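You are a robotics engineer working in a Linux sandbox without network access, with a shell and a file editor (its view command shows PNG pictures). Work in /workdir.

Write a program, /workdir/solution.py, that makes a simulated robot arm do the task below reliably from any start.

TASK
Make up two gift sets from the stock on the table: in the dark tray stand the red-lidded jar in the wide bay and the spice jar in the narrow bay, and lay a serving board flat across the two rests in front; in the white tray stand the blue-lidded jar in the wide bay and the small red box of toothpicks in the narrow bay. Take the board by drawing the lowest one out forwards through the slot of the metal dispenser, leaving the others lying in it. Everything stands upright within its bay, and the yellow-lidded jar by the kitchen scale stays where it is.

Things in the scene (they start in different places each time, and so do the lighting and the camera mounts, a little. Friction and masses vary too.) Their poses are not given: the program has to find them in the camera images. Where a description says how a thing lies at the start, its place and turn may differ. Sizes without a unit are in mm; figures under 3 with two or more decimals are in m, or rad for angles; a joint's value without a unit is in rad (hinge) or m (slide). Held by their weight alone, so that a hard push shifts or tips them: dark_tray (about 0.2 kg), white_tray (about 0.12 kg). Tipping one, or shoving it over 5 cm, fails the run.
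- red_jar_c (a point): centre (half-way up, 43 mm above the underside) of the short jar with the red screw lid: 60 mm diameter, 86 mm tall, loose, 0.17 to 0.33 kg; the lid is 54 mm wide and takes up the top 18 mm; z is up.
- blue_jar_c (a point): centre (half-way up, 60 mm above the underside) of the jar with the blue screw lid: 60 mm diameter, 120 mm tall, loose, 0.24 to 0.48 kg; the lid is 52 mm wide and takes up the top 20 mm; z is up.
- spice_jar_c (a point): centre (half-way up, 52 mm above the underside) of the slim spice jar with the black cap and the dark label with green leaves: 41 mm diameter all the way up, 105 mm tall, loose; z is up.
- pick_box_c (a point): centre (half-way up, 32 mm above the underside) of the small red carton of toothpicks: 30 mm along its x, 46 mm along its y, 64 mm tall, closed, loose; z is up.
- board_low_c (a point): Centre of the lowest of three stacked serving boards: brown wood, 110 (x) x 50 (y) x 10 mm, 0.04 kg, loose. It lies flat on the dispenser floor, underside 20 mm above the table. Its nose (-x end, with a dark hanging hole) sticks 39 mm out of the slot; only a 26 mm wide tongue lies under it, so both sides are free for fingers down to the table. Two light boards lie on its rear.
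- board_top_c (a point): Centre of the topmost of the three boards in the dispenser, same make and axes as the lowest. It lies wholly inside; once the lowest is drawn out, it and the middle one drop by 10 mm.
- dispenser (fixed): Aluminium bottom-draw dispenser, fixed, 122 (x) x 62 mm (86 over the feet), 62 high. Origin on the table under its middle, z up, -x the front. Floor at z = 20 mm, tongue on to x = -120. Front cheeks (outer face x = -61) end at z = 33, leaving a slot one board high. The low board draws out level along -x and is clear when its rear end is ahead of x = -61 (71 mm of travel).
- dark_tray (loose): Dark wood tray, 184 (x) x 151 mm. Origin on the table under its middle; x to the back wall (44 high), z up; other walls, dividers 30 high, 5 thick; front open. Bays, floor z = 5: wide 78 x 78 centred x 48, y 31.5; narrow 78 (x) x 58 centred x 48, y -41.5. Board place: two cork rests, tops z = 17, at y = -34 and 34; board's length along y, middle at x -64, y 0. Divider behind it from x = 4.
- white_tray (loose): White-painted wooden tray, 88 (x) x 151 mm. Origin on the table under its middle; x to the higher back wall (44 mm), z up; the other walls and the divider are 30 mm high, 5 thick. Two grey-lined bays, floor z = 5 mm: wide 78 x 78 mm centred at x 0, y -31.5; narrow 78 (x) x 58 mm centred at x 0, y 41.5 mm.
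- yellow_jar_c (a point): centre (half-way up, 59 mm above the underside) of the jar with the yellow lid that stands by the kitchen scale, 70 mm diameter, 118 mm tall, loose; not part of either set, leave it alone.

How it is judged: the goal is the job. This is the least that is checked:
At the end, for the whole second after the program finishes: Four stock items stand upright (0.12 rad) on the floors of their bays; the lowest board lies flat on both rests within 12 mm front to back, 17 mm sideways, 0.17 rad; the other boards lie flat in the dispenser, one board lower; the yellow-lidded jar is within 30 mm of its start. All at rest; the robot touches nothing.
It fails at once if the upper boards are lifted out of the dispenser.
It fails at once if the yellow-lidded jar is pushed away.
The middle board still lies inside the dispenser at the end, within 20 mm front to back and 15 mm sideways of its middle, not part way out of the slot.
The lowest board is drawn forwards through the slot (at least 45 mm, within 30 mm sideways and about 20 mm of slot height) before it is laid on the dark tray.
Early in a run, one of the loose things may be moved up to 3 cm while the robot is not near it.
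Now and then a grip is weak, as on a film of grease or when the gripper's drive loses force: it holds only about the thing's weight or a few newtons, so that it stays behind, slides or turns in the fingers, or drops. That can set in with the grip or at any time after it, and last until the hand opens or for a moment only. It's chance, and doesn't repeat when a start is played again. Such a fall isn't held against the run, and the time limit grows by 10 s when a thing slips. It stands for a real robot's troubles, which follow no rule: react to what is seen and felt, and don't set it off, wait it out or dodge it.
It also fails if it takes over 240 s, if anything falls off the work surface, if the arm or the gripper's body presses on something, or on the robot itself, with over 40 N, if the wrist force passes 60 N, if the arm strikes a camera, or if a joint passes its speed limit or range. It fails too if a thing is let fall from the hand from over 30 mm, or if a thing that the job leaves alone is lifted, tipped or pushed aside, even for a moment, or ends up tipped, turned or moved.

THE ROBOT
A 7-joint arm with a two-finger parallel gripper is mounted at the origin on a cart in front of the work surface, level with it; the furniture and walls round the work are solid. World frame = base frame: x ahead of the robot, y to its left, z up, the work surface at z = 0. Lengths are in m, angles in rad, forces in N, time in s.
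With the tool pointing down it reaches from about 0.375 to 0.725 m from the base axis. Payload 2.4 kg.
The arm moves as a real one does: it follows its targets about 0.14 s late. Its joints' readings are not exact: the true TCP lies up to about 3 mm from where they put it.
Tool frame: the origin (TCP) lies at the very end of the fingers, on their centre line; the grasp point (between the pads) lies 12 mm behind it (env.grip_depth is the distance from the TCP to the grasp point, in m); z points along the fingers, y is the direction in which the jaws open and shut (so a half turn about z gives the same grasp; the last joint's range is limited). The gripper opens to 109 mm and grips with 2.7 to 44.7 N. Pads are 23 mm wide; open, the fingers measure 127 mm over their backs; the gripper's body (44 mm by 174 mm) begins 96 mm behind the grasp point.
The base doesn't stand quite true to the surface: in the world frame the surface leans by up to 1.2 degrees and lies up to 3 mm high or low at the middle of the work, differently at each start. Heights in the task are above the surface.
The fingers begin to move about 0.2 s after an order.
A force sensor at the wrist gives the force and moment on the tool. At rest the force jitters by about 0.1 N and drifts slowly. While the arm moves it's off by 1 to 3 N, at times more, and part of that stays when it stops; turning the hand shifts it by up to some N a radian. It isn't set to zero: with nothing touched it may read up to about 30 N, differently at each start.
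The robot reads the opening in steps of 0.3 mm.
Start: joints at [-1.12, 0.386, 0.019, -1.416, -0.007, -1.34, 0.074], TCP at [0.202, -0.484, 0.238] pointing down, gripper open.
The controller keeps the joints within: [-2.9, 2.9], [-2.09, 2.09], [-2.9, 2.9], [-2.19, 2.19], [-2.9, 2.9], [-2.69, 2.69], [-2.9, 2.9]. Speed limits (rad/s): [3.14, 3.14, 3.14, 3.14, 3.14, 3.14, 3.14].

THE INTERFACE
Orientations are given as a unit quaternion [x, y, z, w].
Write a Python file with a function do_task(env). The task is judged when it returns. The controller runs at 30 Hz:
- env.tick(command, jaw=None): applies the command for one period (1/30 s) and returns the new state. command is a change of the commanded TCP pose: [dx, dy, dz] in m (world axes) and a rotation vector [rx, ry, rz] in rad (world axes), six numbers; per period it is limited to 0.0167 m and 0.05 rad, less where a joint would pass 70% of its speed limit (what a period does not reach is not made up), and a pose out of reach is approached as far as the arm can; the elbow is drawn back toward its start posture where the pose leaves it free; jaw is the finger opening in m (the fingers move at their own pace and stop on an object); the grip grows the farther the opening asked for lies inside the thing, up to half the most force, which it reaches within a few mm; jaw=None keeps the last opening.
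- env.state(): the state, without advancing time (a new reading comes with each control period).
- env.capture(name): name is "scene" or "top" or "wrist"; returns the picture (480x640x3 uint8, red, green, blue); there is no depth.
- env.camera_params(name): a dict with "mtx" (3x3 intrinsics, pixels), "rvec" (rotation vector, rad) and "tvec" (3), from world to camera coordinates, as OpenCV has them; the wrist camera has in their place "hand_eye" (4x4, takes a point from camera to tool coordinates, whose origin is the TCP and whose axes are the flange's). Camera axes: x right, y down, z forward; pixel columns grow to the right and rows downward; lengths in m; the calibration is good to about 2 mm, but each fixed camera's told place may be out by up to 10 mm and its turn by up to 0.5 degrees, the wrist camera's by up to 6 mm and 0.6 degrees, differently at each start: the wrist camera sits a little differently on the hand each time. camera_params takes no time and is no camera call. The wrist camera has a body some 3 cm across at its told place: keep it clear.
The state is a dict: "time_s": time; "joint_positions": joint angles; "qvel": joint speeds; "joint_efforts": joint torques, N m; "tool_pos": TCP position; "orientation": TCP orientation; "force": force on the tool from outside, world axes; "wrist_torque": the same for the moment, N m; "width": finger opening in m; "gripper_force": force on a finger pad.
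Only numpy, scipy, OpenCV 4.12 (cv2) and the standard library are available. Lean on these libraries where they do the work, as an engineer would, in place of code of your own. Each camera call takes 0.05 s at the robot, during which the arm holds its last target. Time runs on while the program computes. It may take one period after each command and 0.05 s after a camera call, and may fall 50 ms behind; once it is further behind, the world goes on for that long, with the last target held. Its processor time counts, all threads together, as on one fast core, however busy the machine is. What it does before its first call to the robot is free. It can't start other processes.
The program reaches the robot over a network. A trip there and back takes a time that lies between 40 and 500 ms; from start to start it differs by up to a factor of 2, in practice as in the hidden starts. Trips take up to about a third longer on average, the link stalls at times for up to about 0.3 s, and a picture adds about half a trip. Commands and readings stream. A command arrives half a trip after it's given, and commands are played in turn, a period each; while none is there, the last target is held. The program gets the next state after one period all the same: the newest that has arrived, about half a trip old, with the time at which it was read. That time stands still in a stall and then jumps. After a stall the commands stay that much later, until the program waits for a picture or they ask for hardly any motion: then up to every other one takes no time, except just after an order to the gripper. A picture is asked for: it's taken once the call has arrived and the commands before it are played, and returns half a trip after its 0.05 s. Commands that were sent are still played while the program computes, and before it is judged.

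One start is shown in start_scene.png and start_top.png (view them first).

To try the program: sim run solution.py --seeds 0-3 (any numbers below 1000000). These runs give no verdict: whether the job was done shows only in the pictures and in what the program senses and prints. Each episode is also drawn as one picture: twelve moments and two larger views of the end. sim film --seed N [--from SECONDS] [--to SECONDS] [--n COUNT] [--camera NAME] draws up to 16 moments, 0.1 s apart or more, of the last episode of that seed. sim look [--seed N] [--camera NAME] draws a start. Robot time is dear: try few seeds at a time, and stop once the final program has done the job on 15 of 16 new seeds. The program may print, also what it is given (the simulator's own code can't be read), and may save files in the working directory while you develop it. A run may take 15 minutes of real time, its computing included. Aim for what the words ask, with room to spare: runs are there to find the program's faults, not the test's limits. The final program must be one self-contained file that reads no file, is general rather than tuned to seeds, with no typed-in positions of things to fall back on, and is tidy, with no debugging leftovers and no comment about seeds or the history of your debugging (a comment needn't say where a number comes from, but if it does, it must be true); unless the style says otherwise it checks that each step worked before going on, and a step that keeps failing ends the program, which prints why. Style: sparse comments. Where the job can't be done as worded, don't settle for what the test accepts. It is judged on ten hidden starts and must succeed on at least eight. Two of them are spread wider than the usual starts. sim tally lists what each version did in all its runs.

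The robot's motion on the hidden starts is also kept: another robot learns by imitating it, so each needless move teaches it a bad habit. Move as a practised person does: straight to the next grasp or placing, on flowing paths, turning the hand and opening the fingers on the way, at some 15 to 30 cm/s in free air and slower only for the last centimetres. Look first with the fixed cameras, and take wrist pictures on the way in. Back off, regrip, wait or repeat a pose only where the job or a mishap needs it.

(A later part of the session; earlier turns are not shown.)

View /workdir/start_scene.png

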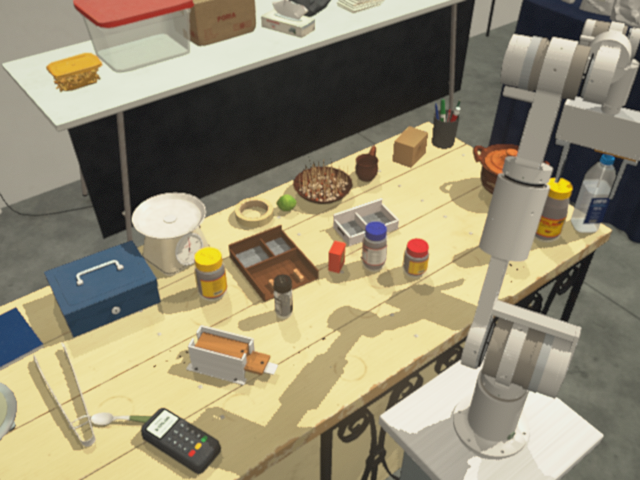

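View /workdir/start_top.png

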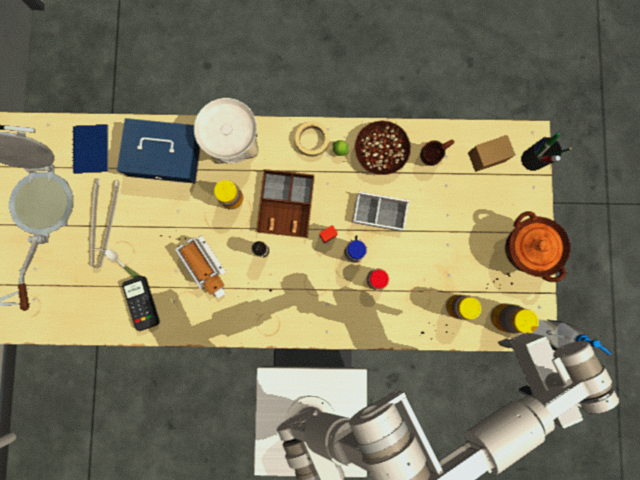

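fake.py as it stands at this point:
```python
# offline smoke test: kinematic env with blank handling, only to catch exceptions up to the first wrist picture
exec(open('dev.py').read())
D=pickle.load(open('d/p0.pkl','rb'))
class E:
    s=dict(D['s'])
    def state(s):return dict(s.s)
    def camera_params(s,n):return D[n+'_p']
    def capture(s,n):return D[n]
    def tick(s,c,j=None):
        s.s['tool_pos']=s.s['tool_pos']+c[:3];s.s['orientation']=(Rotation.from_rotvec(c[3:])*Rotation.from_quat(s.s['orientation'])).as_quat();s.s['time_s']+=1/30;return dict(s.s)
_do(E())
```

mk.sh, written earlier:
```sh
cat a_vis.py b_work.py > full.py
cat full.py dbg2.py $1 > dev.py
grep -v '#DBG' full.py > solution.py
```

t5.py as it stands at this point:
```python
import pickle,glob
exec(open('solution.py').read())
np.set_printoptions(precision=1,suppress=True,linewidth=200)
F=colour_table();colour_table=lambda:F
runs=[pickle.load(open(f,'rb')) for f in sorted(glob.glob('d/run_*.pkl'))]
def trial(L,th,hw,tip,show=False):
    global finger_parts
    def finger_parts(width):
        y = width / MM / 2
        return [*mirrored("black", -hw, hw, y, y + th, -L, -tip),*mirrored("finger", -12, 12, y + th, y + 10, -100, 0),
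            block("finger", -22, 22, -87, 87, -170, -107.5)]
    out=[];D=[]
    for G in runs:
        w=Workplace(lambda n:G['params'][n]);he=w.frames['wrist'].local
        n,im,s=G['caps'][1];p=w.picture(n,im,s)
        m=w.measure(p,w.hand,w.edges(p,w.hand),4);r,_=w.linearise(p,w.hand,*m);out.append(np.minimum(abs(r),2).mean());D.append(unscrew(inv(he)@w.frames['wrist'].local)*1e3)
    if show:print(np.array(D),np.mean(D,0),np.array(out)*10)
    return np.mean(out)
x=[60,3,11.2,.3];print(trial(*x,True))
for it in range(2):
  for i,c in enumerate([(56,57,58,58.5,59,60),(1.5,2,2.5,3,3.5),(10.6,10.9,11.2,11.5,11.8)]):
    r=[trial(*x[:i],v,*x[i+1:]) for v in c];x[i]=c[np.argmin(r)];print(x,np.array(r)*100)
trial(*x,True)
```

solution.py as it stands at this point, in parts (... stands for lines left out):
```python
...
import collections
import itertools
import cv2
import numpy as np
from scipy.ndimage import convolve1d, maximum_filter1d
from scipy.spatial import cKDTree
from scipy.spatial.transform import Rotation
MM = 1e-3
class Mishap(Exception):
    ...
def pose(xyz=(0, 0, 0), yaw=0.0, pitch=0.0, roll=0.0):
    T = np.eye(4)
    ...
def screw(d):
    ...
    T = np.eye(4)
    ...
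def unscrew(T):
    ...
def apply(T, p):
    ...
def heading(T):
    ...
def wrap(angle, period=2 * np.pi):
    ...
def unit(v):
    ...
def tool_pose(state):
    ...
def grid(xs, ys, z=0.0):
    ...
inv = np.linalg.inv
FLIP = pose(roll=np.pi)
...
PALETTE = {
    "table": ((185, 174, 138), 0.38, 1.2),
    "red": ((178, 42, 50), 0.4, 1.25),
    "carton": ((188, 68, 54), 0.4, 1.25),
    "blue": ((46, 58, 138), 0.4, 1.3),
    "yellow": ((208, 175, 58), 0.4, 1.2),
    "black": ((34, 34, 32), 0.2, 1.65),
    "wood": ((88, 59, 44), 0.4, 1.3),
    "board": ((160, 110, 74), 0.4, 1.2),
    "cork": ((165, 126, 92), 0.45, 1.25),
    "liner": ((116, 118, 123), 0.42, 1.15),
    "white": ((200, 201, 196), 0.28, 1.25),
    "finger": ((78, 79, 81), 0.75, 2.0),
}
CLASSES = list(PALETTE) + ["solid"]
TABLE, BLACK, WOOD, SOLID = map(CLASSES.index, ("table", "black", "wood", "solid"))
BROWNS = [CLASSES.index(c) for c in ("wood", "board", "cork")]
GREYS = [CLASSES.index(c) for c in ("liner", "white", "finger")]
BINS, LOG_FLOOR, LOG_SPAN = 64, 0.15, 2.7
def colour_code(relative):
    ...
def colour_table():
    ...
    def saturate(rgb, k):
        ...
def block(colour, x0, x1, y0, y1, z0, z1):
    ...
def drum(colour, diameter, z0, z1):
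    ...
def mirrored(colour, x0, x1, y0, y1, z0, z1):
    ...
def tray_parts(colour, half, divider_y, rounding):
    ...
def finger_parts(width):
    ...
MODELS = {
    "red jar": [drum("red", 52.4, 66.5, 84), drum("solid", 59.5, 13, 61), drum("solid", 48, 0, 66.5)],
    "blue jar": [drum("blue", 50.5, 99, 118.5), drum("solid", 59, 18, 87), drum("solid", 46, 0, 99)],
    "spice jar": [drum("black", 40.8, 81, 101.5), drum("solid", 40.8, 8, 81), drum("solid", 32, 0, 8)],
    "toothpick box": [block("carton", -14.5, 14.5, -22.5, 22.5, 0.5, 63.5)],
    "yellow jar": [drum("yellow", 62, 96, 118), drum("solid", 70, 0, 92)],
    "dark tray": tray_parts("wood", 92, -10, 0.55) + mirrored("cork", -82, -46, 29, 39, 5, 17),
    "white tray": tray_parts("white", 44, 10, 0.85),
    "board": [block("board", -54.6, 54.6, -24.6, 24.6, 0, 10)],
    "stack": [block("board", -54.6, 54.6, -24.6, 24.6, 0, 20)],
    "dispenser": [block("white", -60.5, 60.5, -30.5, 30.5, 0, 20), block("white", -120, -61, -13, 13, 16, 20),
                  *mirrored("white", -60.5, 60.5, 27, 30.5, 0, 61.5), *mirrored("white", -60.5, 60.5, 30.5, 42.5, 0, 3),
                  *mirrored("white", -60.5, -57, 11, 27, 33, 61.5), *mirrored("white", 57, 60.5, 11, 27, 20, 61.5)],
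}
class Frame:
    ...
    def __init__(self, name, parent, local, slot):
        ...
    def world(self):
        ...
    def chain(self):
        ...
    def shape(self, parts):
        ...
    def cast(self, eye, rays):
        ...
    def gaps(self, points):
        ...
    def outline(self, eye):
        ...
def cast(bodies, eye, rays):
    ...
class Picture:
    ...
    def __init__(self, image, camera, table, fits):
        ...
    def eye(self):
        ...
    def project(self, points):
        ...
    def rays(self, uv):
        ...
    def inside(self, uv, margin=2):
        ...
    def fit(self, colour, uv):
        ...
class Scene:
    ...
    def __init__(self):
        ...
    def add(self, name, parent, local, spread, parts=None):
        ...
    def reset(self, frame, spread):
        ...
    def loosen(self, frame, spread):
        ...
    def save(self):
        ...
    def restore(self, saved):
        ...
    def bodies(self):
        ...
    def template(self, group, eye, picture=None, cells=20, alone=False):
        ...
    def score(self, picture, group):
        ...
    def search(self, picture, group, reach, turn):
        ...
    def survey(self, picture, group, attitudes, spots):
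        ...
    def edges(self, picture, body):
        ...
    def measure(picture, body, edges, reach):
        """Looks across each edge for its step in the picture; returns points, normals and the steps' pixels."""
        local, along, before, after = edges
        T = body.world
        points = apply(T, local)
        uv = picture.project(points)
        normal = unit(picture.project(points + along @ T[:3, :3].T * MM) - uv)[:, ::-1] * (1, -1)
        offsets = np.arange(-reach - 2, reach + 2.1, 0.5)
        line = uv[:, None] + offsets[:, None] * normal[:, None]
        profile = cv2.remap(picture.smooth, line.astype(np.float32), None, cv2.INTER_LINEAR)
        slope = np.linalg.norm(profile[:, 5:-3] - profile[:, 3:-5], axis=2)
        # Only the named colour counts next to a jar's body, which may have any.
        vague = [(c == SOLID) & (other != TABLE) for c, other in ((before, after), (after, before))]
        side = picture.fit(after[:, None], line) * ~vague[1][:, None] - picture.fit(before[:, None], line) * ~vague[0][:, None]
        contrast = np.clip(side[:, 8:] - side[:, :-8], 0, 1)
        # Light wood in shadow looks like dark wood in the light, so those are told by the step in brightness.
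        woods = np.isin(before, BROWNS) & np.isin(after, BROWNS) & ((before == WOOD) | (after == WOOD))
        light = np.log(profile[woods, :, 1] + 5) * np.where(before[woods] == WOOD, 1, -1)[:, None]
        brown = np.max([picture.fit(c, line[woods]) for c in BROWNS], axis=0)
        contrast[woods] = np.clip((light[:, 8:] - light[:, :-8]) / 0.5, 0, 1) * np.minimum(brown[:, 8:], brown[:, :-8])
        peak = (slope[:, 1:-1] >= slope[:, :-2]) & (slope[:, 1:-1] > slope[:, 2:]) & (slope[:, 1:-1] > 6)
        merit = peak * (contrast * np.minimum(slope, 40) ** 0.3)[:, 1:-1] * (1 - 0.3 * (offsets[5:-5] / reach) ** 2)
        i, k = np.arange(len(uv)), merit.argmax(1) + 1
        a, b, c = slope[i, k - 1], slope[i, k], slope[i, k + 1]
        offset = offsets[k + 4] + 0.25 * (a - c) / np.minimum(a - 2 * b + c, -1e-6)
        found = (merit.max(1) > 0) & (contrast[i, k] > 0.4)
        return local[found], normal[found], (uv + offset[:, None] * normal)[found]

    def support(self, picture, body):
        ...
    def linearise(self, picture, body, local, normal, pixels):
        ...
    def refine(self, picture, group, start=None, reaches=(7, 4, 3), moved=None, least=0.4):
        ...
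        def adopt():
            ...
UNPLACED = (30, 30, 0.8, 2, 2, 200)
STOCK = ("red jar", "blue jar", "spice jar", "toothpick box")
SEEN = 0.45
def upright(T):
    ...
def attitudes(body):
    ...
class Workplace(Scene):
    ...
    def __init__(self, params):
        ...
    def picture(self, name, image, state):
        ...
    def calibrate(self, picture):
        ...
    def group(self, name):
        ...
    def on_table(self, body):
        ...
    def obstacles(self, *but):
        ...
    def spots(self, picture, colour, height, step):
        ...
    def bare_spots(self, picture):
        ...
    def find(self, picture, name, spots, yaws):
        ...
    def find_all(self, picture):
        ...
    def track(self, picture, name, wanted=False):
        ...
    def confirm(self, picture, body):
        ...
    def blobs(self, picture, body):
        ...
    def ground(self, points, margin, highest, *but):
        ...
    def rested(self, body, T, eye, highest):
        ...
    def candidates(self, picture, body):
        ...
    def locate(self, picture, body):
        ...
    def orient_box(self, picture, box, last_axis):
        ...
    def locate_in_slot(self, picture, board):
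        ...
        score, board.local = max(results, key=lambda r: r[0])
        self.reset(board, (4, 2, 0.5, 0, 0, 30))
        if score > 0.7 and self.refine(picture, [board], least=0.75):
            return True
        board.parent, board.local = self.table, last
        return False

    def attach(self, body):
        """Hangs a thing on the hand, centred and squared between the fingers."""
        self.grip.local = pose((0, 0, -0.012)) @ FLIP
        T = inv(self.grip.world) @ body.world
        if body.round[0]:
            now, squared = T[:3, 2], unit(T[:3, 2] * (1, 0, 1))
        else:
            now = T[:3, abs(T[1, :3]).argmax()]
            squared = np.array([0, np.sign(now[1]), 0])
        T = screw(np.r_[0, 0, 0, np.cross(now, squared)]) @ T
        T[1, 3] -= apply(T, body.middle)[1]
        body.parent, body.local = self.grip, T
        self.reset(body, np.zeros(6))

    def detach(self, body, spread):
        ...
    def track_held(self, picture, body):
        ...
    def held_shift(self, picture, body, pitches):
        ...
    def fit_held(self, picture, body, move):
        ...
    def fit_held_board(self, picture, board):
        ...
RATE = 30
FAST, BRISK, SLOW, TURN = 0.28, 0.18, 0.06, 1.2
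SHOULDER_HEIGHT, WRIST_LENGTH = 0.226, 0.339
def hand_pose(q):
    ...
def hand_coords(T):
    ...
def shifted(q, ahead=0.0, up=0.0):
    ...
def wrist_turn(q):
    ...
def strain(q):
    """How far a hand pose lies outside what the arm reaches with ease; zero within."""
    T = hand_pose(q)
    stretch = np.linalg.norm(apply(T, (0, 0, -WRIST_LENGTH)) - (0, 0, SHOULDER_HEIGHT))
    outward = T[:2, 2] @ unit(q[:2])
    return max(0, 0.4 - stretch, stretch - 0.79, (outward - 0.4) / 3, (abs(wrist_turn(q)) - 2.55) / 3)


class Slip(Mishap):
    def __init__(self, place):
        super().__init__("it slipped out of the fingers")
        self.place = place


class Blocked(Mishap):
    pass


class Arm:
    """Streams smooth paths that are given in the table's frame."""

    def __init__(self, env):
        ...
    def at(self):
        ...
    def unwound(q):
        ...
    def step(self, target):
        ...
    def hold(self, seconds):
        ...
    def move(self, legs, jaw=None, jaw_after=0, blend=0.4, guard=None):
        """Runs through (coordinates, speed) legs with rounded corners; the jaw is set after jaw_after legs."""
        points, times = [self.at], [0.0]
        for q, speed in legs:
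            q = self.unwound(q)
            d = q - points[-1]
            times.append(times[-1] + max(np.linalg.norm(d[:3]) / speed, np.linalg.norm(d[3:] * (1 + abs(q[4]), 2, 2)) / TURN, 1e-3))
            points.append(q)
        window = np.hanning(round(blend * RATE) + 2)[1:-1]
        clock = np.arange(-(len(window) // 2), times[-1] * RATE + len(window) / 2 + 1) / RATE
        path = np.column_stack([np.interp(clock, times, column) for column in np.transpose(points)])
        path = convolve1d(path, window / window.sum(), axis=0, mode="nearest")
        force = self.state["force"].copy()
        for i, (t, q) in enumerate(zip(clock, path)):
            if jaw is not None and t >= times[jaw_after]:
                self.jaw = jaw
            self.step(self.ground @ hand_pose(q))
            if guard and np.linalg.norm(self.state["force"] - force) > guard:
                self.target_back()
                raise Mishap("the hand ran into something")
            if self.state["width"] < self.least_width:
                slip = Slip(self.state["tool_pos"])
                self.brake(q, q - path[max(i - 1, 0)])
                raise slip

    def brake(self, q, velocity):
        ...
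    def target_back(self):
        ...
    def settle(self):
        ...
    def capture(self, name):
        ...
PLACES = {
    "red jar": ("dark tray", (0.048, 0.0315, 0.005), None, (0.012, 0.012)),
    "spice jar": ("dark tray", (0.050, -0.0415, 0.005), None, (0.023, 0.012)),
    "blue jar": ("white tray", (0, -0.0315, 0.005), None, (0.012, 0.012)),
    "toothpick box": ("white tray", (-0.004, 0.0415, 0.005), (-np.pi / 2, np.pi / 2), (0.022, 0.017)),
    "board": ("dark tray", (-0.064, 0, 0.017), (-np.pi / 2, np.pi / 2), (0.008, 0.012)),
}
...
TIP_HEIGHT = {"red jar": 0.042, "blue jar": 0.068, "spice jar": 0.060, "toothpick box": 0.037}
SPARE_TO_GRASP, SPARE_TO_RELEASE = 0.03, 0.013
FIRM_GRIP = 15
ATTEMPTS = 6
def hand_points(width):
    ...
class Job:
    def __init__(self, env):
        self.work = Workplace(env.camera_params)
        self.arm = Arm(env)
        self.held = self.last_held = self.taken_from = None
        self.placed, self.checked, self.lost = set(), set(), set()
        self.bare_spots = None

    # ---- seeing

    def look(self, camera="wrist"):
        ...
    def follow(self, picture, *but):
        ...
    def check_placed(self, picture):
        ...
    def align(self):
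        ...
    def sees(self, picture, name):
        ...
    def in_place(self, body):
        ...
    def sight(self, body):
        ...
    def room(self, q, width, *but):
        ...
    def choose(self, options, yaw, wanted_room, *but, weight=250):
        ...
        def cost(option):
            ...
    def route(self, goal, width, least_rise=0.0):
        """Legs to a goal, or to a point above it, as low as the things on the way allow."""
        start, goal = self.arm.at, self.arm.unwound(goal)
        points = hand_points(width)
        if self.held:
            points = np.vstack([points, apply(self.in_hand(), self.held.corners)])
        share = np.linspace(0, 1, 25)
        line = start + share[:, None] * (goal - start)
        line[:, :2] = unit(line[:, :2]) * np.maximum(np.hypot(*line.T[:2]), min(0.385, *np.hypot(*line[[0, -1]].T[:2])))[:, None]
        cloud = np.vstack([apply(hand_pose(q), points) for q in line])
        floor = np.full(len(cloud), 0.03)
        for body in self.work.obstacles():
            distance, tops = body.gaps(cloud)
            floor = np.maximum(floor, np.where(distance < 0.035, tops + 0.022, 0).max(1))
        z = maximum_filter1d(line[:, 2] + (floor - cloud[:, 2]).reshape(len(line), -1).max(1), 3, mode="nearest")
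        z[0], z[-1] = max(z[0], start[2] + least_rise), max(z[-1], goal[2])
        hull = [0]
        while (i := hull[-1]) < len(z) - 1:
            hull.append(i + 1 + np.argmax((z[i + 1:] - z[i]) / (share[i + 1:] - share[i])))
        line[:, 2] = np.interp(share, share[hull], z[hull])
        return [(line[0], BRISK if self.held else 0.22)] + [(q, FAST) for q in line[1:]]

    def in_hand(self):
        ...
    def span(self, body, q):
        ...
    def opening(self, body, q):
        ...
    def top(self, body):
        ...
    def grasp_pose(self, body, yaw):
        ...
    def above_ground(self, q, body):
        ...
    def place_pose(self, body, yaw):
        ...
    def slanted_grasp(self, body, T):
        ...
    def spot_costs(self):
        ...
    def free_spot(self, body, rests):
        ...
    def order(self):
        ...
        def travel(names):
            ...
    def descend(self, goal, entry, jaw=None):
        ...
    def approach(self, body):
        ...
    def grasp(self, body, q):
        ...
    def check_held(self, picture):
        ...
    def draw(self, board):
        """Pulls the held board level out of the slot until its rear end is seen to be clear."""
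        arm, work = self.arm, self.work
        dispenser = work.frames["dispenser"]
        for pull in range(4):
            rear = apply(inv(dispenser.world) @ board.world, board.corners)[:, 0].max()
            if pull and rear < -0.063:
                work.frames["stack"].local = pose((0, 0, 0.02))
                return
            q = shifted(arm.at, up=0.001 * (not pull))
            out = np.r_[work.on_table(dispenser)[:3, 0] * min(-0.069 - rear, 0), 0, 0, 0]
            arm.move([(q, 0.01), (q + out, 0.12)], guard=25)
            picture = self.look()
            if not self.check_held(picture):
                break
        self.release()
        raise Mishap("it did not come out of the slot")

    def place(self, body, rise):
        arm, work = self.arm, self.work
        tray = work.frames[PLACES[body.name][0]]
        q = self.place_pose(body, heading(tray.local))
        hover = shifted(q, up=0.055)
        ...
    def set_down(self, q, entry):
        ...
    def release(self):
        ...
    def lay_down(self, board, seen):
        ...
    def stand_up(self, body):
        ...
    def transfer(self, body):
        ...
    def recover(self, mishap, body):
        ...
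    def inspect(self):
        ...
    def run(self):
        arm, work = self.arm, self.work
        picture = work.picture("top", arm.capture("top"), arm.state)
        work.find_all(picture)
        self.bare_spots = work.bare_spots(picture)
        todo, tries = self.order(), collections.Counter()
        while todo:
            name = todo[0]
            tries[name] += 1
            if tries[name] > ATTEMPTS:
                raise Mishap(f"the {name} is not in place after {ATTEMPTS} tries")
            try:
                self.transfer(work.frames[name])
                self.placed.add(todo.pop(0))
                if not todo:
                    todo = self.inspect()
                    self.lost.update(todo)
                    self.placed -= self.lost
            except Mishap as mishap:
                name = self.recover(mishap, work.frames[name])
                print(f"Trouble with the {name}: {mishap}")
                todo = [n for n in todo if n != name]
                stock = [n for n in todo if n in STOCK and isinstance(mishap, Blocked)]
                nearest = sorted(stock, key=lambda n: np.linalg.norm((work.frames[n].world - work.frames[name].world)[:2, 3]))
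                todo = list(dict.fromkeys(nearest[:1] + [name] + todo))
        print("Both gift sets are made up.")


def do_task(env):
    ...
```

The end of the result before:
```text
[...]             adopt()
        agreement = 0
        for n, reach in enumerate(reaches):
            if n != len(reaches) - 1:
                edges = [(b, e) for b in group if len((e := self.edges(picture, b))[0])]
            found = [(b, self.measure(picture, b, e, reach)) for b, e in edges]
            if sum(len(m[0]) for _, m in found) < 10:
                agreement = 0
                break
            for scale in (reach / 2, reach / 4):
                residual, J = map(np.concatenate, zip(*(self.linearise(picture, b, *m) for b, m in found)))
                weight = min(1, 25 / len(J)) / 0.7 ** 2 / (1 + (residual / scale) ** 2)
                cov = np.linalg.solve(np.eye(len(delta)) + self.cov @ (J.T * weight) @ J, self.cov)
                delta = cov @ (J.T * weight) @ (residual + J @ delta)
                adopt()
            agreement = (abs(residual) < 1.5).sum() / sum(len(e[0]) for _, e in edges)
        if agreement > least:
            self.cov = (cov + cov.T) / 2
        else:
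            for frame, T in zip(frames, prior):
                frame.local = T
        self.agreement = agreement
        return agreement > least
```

```bash
cd /workdir; cat dbg2.py; cat lib.py; cat show.py; ls -lt d | head -30
```

```text

import pickle,os
np.set_printoptions(precision=2,suppress=True,linewidth=200)
G={'t':0,'ims':[],'log':[],'caps':[]}
def log(s): print('%6.1f'%G['t'],s)
def snap(job,pic): G['ims'].append((pic.image,[pic.project(apply(b.world,b.corners[:0])) for b in []],{k:(f.parent and f.parent.name,f.local.copy(),f.parts) for k,f in job.work.frames.items()},pic.camera.name))
def dump():
    pickle.dump(G,open('d/last.pkl','wb'))
class Spy:
    def __init__(s,e): s.e=e;s.camera_params=e.camera_params;s.state=e.state
    def tick(s,c,j=None):
        st=s.e.tick(c,j);G['t']=st['time_s'];G['log'].append((c,j,st));return st
    def capture(s,n):
        im=s.e.capture(n);G['caps'].append((n,im,s.e.state()));return im
_do=do_task
def do_task(env):
    try:_do(Spy(env))
    finally:
        G['params']={n:env.camera_params(n) for n in ('top','wrist','scene')}
        key='%d'%(abs(G['params']['top']['tvec'][0])*1e7%1e5);print('dump',key)
        pickle.dump(G,open(f'd/run_{key}.pkl','wb'))
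import pickle,glob,sys
exec(open('full.py').read());exec(open('dbg.py').read())
log=print
np.set_printoptions(precision=2,suppress=True,linewidth=200)
F=colour_table();colour_table=lambda:F
def load(G,i):
    w=Workplace(lambda n:G['params'][n]);w.calibrated=True;im,_,fr,cam=G['ims'][i]
    for k,(p,T,parts) in fr.items():
        f=w.frames.get(k) or w.add(k,None,T,np.zeros(6));f.local=T;f.parts=[]
        if parts and k!='yellow jar 3':f.shape(MODELS.get(k,parts))
    for k,(p,T,parts) in fr.items(): w.frames[k].parent=p and w.frames[p]
    w.cov*=0.05
    return w,Picture(im,w.frames[cam],w.table,w.fits)
import sys,pickle
exec(open('solution.py').read());exec(open('dbg.py').read())
G=pickle.load(open(f'd/run_{sys.argv[1]}.pkl','rb'));w=Workplace(lambda n:G['params'][n]);out=[]
sel=eval(sys.argv[2]) if len(sys.argv)>2 else range(len(G['ims']))
for i in sel:
    im,_,fr,cam=G['ims'][i]
    for k,(p,T,parts) in fr.items():
        f=w.frames.get(k) or w.add(k,None,T,np.zeros(6));f.local=T;f.parts=[]
        if parts:f.shape(parts)
    for k,(p,T,parts) in fr.items(): w.frames[k].parent=p and w.frames[p]
    out.append(overlay(w,Picture(im,w.frames[cam],w.table,w.fits),1 if len(sel)>4 else 2))
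n=4 if len(sel)>9 else 3 if len(sel)>4 else min(2,len(sel))
while len(out)%n:out.append(out[0]*0)
cv2.imwrite('m.png',np.vstack([np.hstack(out[k:k+n]) for k in range(0,len(out),n)]))
total 377432
-rw-r--r-- 1 agent agent  9897405 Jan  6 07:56 run_41802.pkl
-rw-r--r-- 1 agent agent 29271016 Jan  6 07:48 run_98869.pkl
-rw-r--r-- 1 agent agent 14768638 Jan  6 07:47 run_75852.pkl
-rw-r--r-- 1 agent agent 14737485 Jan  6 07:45 run_63223.pkl
-rw-r--r-- 1 agent agent 13748173 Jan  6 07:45 run_45656.pkl
-rw-r--r-- 1 agent agent 13748849 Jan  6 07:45 run_16687.pkl
-rw-r--r-- 1 agent agent 42164587 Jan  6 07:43 run_589.pkl
-rw-r--r-- 1 agent agent 14758731 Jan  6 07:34 sfm_589.pkl
-rw-r--r-- 1 agent agent 11069159 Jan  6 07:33 sfm_95265.pkl
-rw-r--r-- 1 agent agent 13836338 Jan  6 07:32 sfm_8273.pkl
-rw-r--r-- 1 agent agent 13836338 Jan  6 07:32 sfm_86690.pkl
-rw-r--r-- 1 agent agent 11991552 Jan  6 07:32 sfm_64591.pkl
-rw-r--r-- 1 agent agent 11991552 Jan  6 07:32 sfm_61495.pkl
-rw-r--r-- 1 agent agent 11069159 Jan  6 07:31 sfm_7918.pkl
-rw-r--r-- 1 agent agent 11069159 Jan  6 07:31 sfm_77184.pkl
-rw-r--r-- 1 agent agent 11069159 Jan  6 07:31 sfm_51818.pkl
-rw-r--r-- 1 agent agent 13787085 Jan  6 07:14 run_95265.pkl
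-rw-r--r-- 1 agent agent 13830600 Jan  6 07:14 run_61495.pkl
-rw-r--r-- 1 agent agent 16647676 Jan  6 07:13 run_86690.pkl
-rw-r--r-- 1 agent agent 16684624 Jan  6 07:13 run_8273.pkl
-rw-r--r-- 1 agent agent 13755965 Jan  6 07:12 run_51818.pkl
-rw-r--r-- 1 agent agent 14701865 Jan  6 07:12 run_64591.pkl
-rw-r--r-- 1 agent agent 12832239 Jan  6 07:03 run_7918.pkl
-rw-r--r-- 1 agent agent 12851683 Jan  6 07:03 run_77184.pkl
-rw-r--r-- 1 agent agent  6326118 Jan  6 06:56 touch0.pkl
-rw-r--r-- 1 agent agent 10445199 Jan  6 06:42 tour0.pkl
-rw-r--r-- 1 agent agent  2766530 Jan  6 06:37 p1.pkl
-rw-r--r-- 1 agent agent  2766530 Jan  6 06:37 p0.pkl
```

```bash
cd /workdir; cat > t12.py <<'E'
exec(open('lib.py').read())
ims=[]
for f in sorted(glob.glob('d/run_*.pkl')):
    G=pickle.load(open(f,'rb'))
    for i,(im,_,fr,cam) in enumerate(G['ims']):
        if cam=='wrist' and fr['board'][0]=='grip' and fr['stack'][1][2,3]>0.025:
            w,p=load(G,i); s=w.frames['stack']; r=[]
            for x in (0,-0.01,-0.02,-0.03):
                s.local=pose((x,0,0.02)); r.append(w.score(p,[s]))
            print(f,i,np.array(r).T.ravel()); ims.append(im)
cv2.imwrite('m.png',np.vstack([np.hstack(ims[k:k+3]) for k in (0,3)])[...,::-1])
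E
python3 t12.py
```

View /workdir/m.png

```text
d/run_16687.pkl 10 [0.87 0.63 0.63 0.69 0.23 0.33 0.41 0.49]
d/run_41802.pkl 2 [0.92 0.67 0.55 0.73 0.74 0.75 0.77 0.79]
d/run_41802.pkl 3 [0.89 0.72 0.59 0.67 0.76 0.75 0.76 0.77]
d/run_41802.pkl 4 [0.95 0.75 0.57 0.58 0.83 0.81 0.8  0.82]
d/run_45656.pkl 10 [0.86 0.7  0.69 0.73 0.32 0.4  0.48 0.56]
d/run_51818.pkl 10 [0.84 0.59 0.65 0.75 0.32 0.4  0.47 0.56]
d/run_589.pkl 28 [0.89 0.62 0.63 0.7  0.27 0.35 0.44 0.52]
d/run_61495.pkl 11 [0.79 0.52 0.62 0.69 0.25 0.31 0.4  0.5 ]
d/run_63223.pkl 11 [0.85 0.57 0.6  0.68 0.23 0.32 0.4  0.49]
d/run_64591.pkl 10 [0.65 0.48 0.49 0.61 0.21 0.29 0.39 0.47]
d/run_75852.pkl 11 [0.83 0.63 0.6  0.64 0.27 0.36 0.43 0.52]
d/run_77184.pkl 10 [0.85 0.62 0.68 0.74 0.29 0.37 0.45 0.53]
d/run_7918.pkl 10 [0.88 0.66 0.67 0.72 0.3  0.38 0.46 0.54]
d/run_8273.pkl 12 [0.74 0.49 0.59 0.73 0.25 0.34 0.42 0.5 ]
d/run_86690.pkl 12 [0.91 0.69 0.75 0.79 0.3  0.38 0.46 0.55]
d/run_95265.pkl 10 [0.84 0.48 0.59 0.7  0.25 0.33 0.41 0.49]
d/run_98869.pkl 13 [0.86 0.59 0.63 0.72 0.24 0.33 0.41 0.5 ]
```

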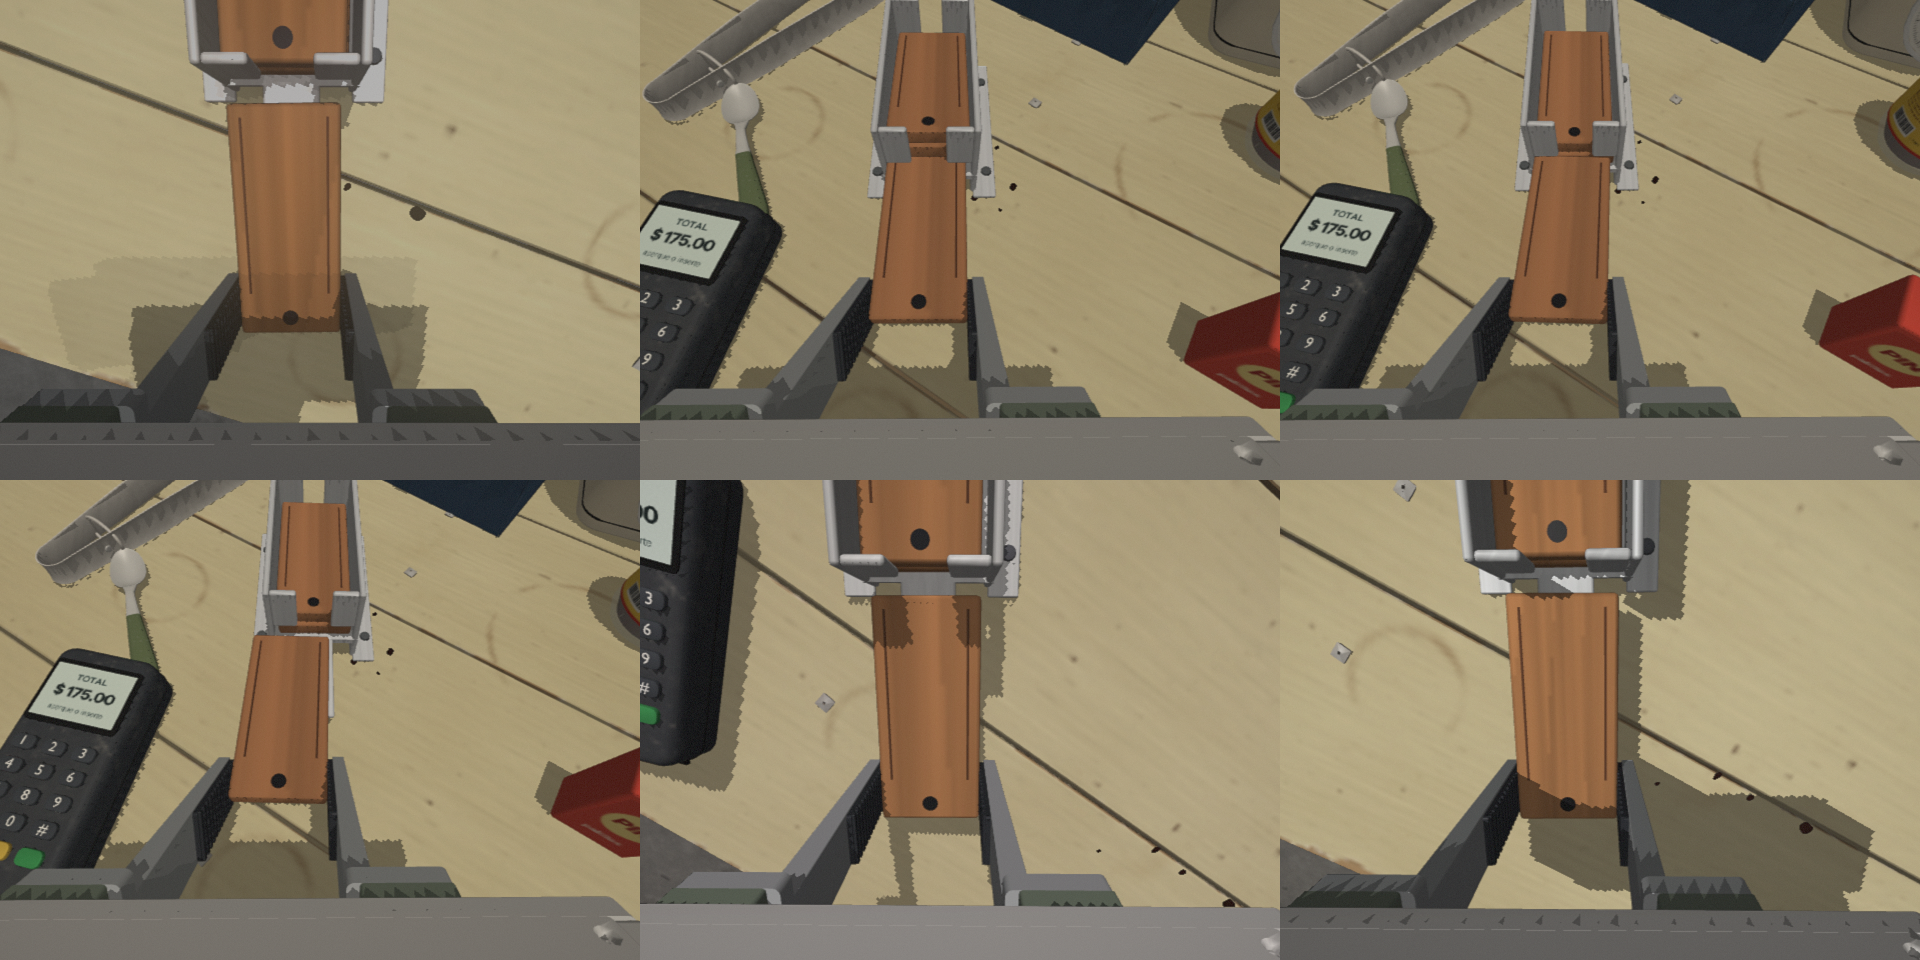

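```bash
cd /workdir; python3 - <<'E'
def sub(f,pairs):
    s=open(f).read()
    for a,b in pairs:
        assert s.count(a)==1,a
        s=s.replace(a,b)
    open(f,'w').write(s)
sub('a_vis.py',[('''        side = picture.fit(after[:, None], line) * ~vague[1][:, None] - picture.fit(before[:, None], line) * ~vague[0][:, None]
''','''        side = (picture.fit(after[:, None], line) * ~vague[1][:, None]
                - picture.fit(before[:, None], line) * ~vague[0][:, None])
''')])
sub('b_work.py',[
('''            times.append(times[-1] + max(np.linalg.norm(d[:3]) / speed, np.linalg.norm(d[3:] * (1 + abs(q[4]), 2, 2)) / TURN, 1e-3))
''','''            turn = np.linalg.norm(d[3:] * (1 + abs(q[4]), 2, 2))
            times.append(times[-1] + max(np.linalg.norm(d[:3]) / speed, turn / TURN, 1e-3))
'''),
('''        line[:, :2] = unit(line[:, :2]) * np.maximum(np.hypot(*line.T[:2]), min(0.385, *np.hypot(*line[[0, -1]].T[:2])))[:, None]
''','''        radius = np.hypot(*line.T[:2])
        line[:, :2] = unit(line[:, :2]) * np.maximum(radius, min(0.385, radius[0], radius[-1]))[:, None]
'''),
('''                nearest = sorted(stock, key=lambda n: np.linalg.norm((work.frames[n].world - work.frames[name].world)[:2, 3]))
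                todo = list(dict.fromkeys(nearest[:1] + [name] + todo))
''','''                stock.sort(key=lambda n: np.linalg.norm((work.frames[n].world - work.frames[name].world)[:2, 3]))
                todo = list(dict.fromkeys(stock[:1] + [name] + todo))
        if not self.stack_stayed:
            raise Mishap("the upper boards were not seen to stay inside the dispenser")
'''),
('''class Blocked(Mishap):
    pass
''','''class Blocked(Mishap):
    """A thing cannot be grasped until a neighbour is out of the way."""
'''),
('''class Slip(Mishap):
''','''class Slip(Mishap):
    """The fingers closed on nothing with the hand at place."""

'''),
('''        self.bare_spots = None

''','''        self.bare_spots = None
        self.stack_stayed = True

'''),
('''    def attach(self, body):''','''    def lower_stack(self, picture):
        """Lets the upper boards down by one; tells whether they are seen to have stayed inside the dispenser."""
        stack, scores = self.frames["stack"], []
        for x in (-0.03, -0.015, 0):
            stack.local = pose((x, 0, 0.02))
            scores.append(self.score(picture, [stack])[0])
        return scores[-1] >= max(*scores, SEEN)

    def attach(self, body):'''),
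('''        dispenser = work.frames["dispenser"]
        for pull in range(4):
            rear = apply(inv(dispenser.world) @ board.world, board.corners)[:, 0].max()
            if pull and rear < -0.063:
                work.frames["stack"].local = pose((0, 0, 0.02))
                return
            q = shifted(arm.at, up=0.001 * (not pull))
            out = np.r_[work.on_table(dispenser)[:3, 0] * min(-0.069 - rear, 0), 0, 0, 0]
            arm.move([(q, 0.01), (q + out, 0.12)], guard=25)
            picture = self.look()
            if not self.check_held(picture):
                break
            snap(self, picture)  #DBG
''','''        dispenser = work.frames["dispenser"]

        def rear():
            return apply(inv(dispenser.world) @ board.world, board.corners)[:, 0].max()

        for lift in (0.001, 0, 0):
            q = shifted(arm.at, up=lift)
            out = np.r_[work.on_table(dispenser)[:3, 0] * min(-0.069 - rear(), 0), 0, 0, 0]
            try:
                arm.move([(q, 0.01), (q + out, 0.12)], guard=25)
            except Bump:
                break
            picture = self.look()
            if not self.check_held(picture):
                break
            snap(self, picture)  #DBG
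            if rear() < -0.063:
                self.stack_stayed = work.lower_stack(picture)
                return
'''),
('''                raise Mishap("the hand ran into something")''','''                raise Bump("the hand ran into something")'''),
('''class Blocked(Mishap):''','''class Bump(Mishap):
    """The wrist force rose during a guarded move."""


class Blocked(Mishap):'''),
])
E
sh mk.sh; awk 'length>120' solution.py; python3 -m pyflakes solution.py; python3 fake.py | tail -3; grep -n -i -E 'seed|debug|log\(f|snap' solution.py; sim run solution.py --seeds 100-103
```

```text
   0.0    track spice jar 0.25 jump [-21. -21.]
Trouble with the toothpick box: it is nowhere to be seen
Stopped: the toothpick box is not in place after 6 tries
seed 100: ran (52.16 s, 1.93 s of it while the program computed)
  peaks (forces smoothed over 0.04 s; joint_speed as a share of its limit): {'wrist_N': 11.14, 'joint_speed': 0.44}
  printed:
    Both gift sets are made up.
seed 101: ran (60.63 s, 2.52 s of it while the program computed)
  peaks (forces smoothed over 0.04 s; joint_speed as a share of its limit): {'wrist_N': 5.1, 'joint_speed': 0.39}
  printed:
    Trouble with the spice jar: it slipped out of the fingers
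    Both gift sets are made up.
seed 102: ran (52.86 s, 2.06 s of it while the program computed)
  peaks (forces smoothed over 0.04 s; joint_speed as a share of its limit): {'wrist_N': 5.92, 'joint_speed': 0.41}
  printed:
    Both gift sets are made up.
seed 103: ran (86.77 s, 8.45 s of it while the program computed)
  peaks (forces smoothed over 0.04 s; joint_speed as a share of its limit): {'wrist_N': 14.1, 'joint_speed': 0.38}
  printed:
    Trouble with the blue jar: it is not where it was
    Trouble with the blue jar: it is nowhere to be seen
    Trouble with the blue jar: it is nowhere to be seen
    Trouble with the blue jar: it is nowhere to be seen
    Trouble with the blue jar: it is nowhere to be seen
    Trouble with the blue jar: it is nowhere to be seen
    Stopped: the blue jar is not in place after 6 tries
seed 100 drawn, picture: /workdir/pics/film_27_100.png
seed 101 drawn, picture: /workdir/pics/film_27_101.png
seed 102 drawn, picture: /workdir/pics/film_27_102.png
seed 103 drawn, picture: /workdir/pics/film_27_103.png
4 run
```

View /workdir/pics/film_27_103.png

```bash
cd /workdir; sim look --seed 103 --camera top
```

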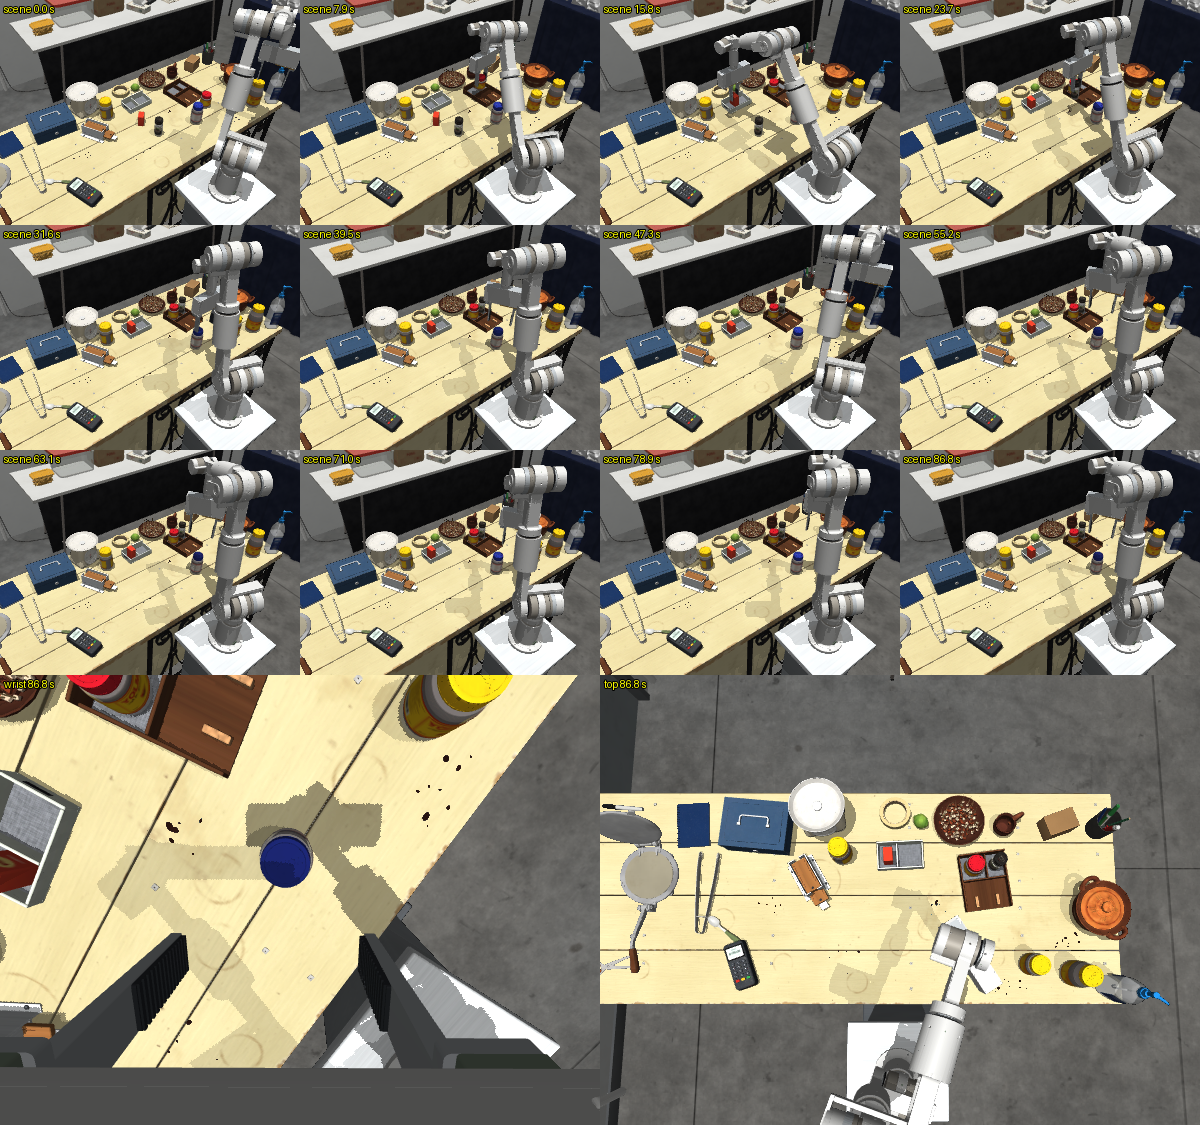

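```text
picture: /workdir/pics/look_21.png
```

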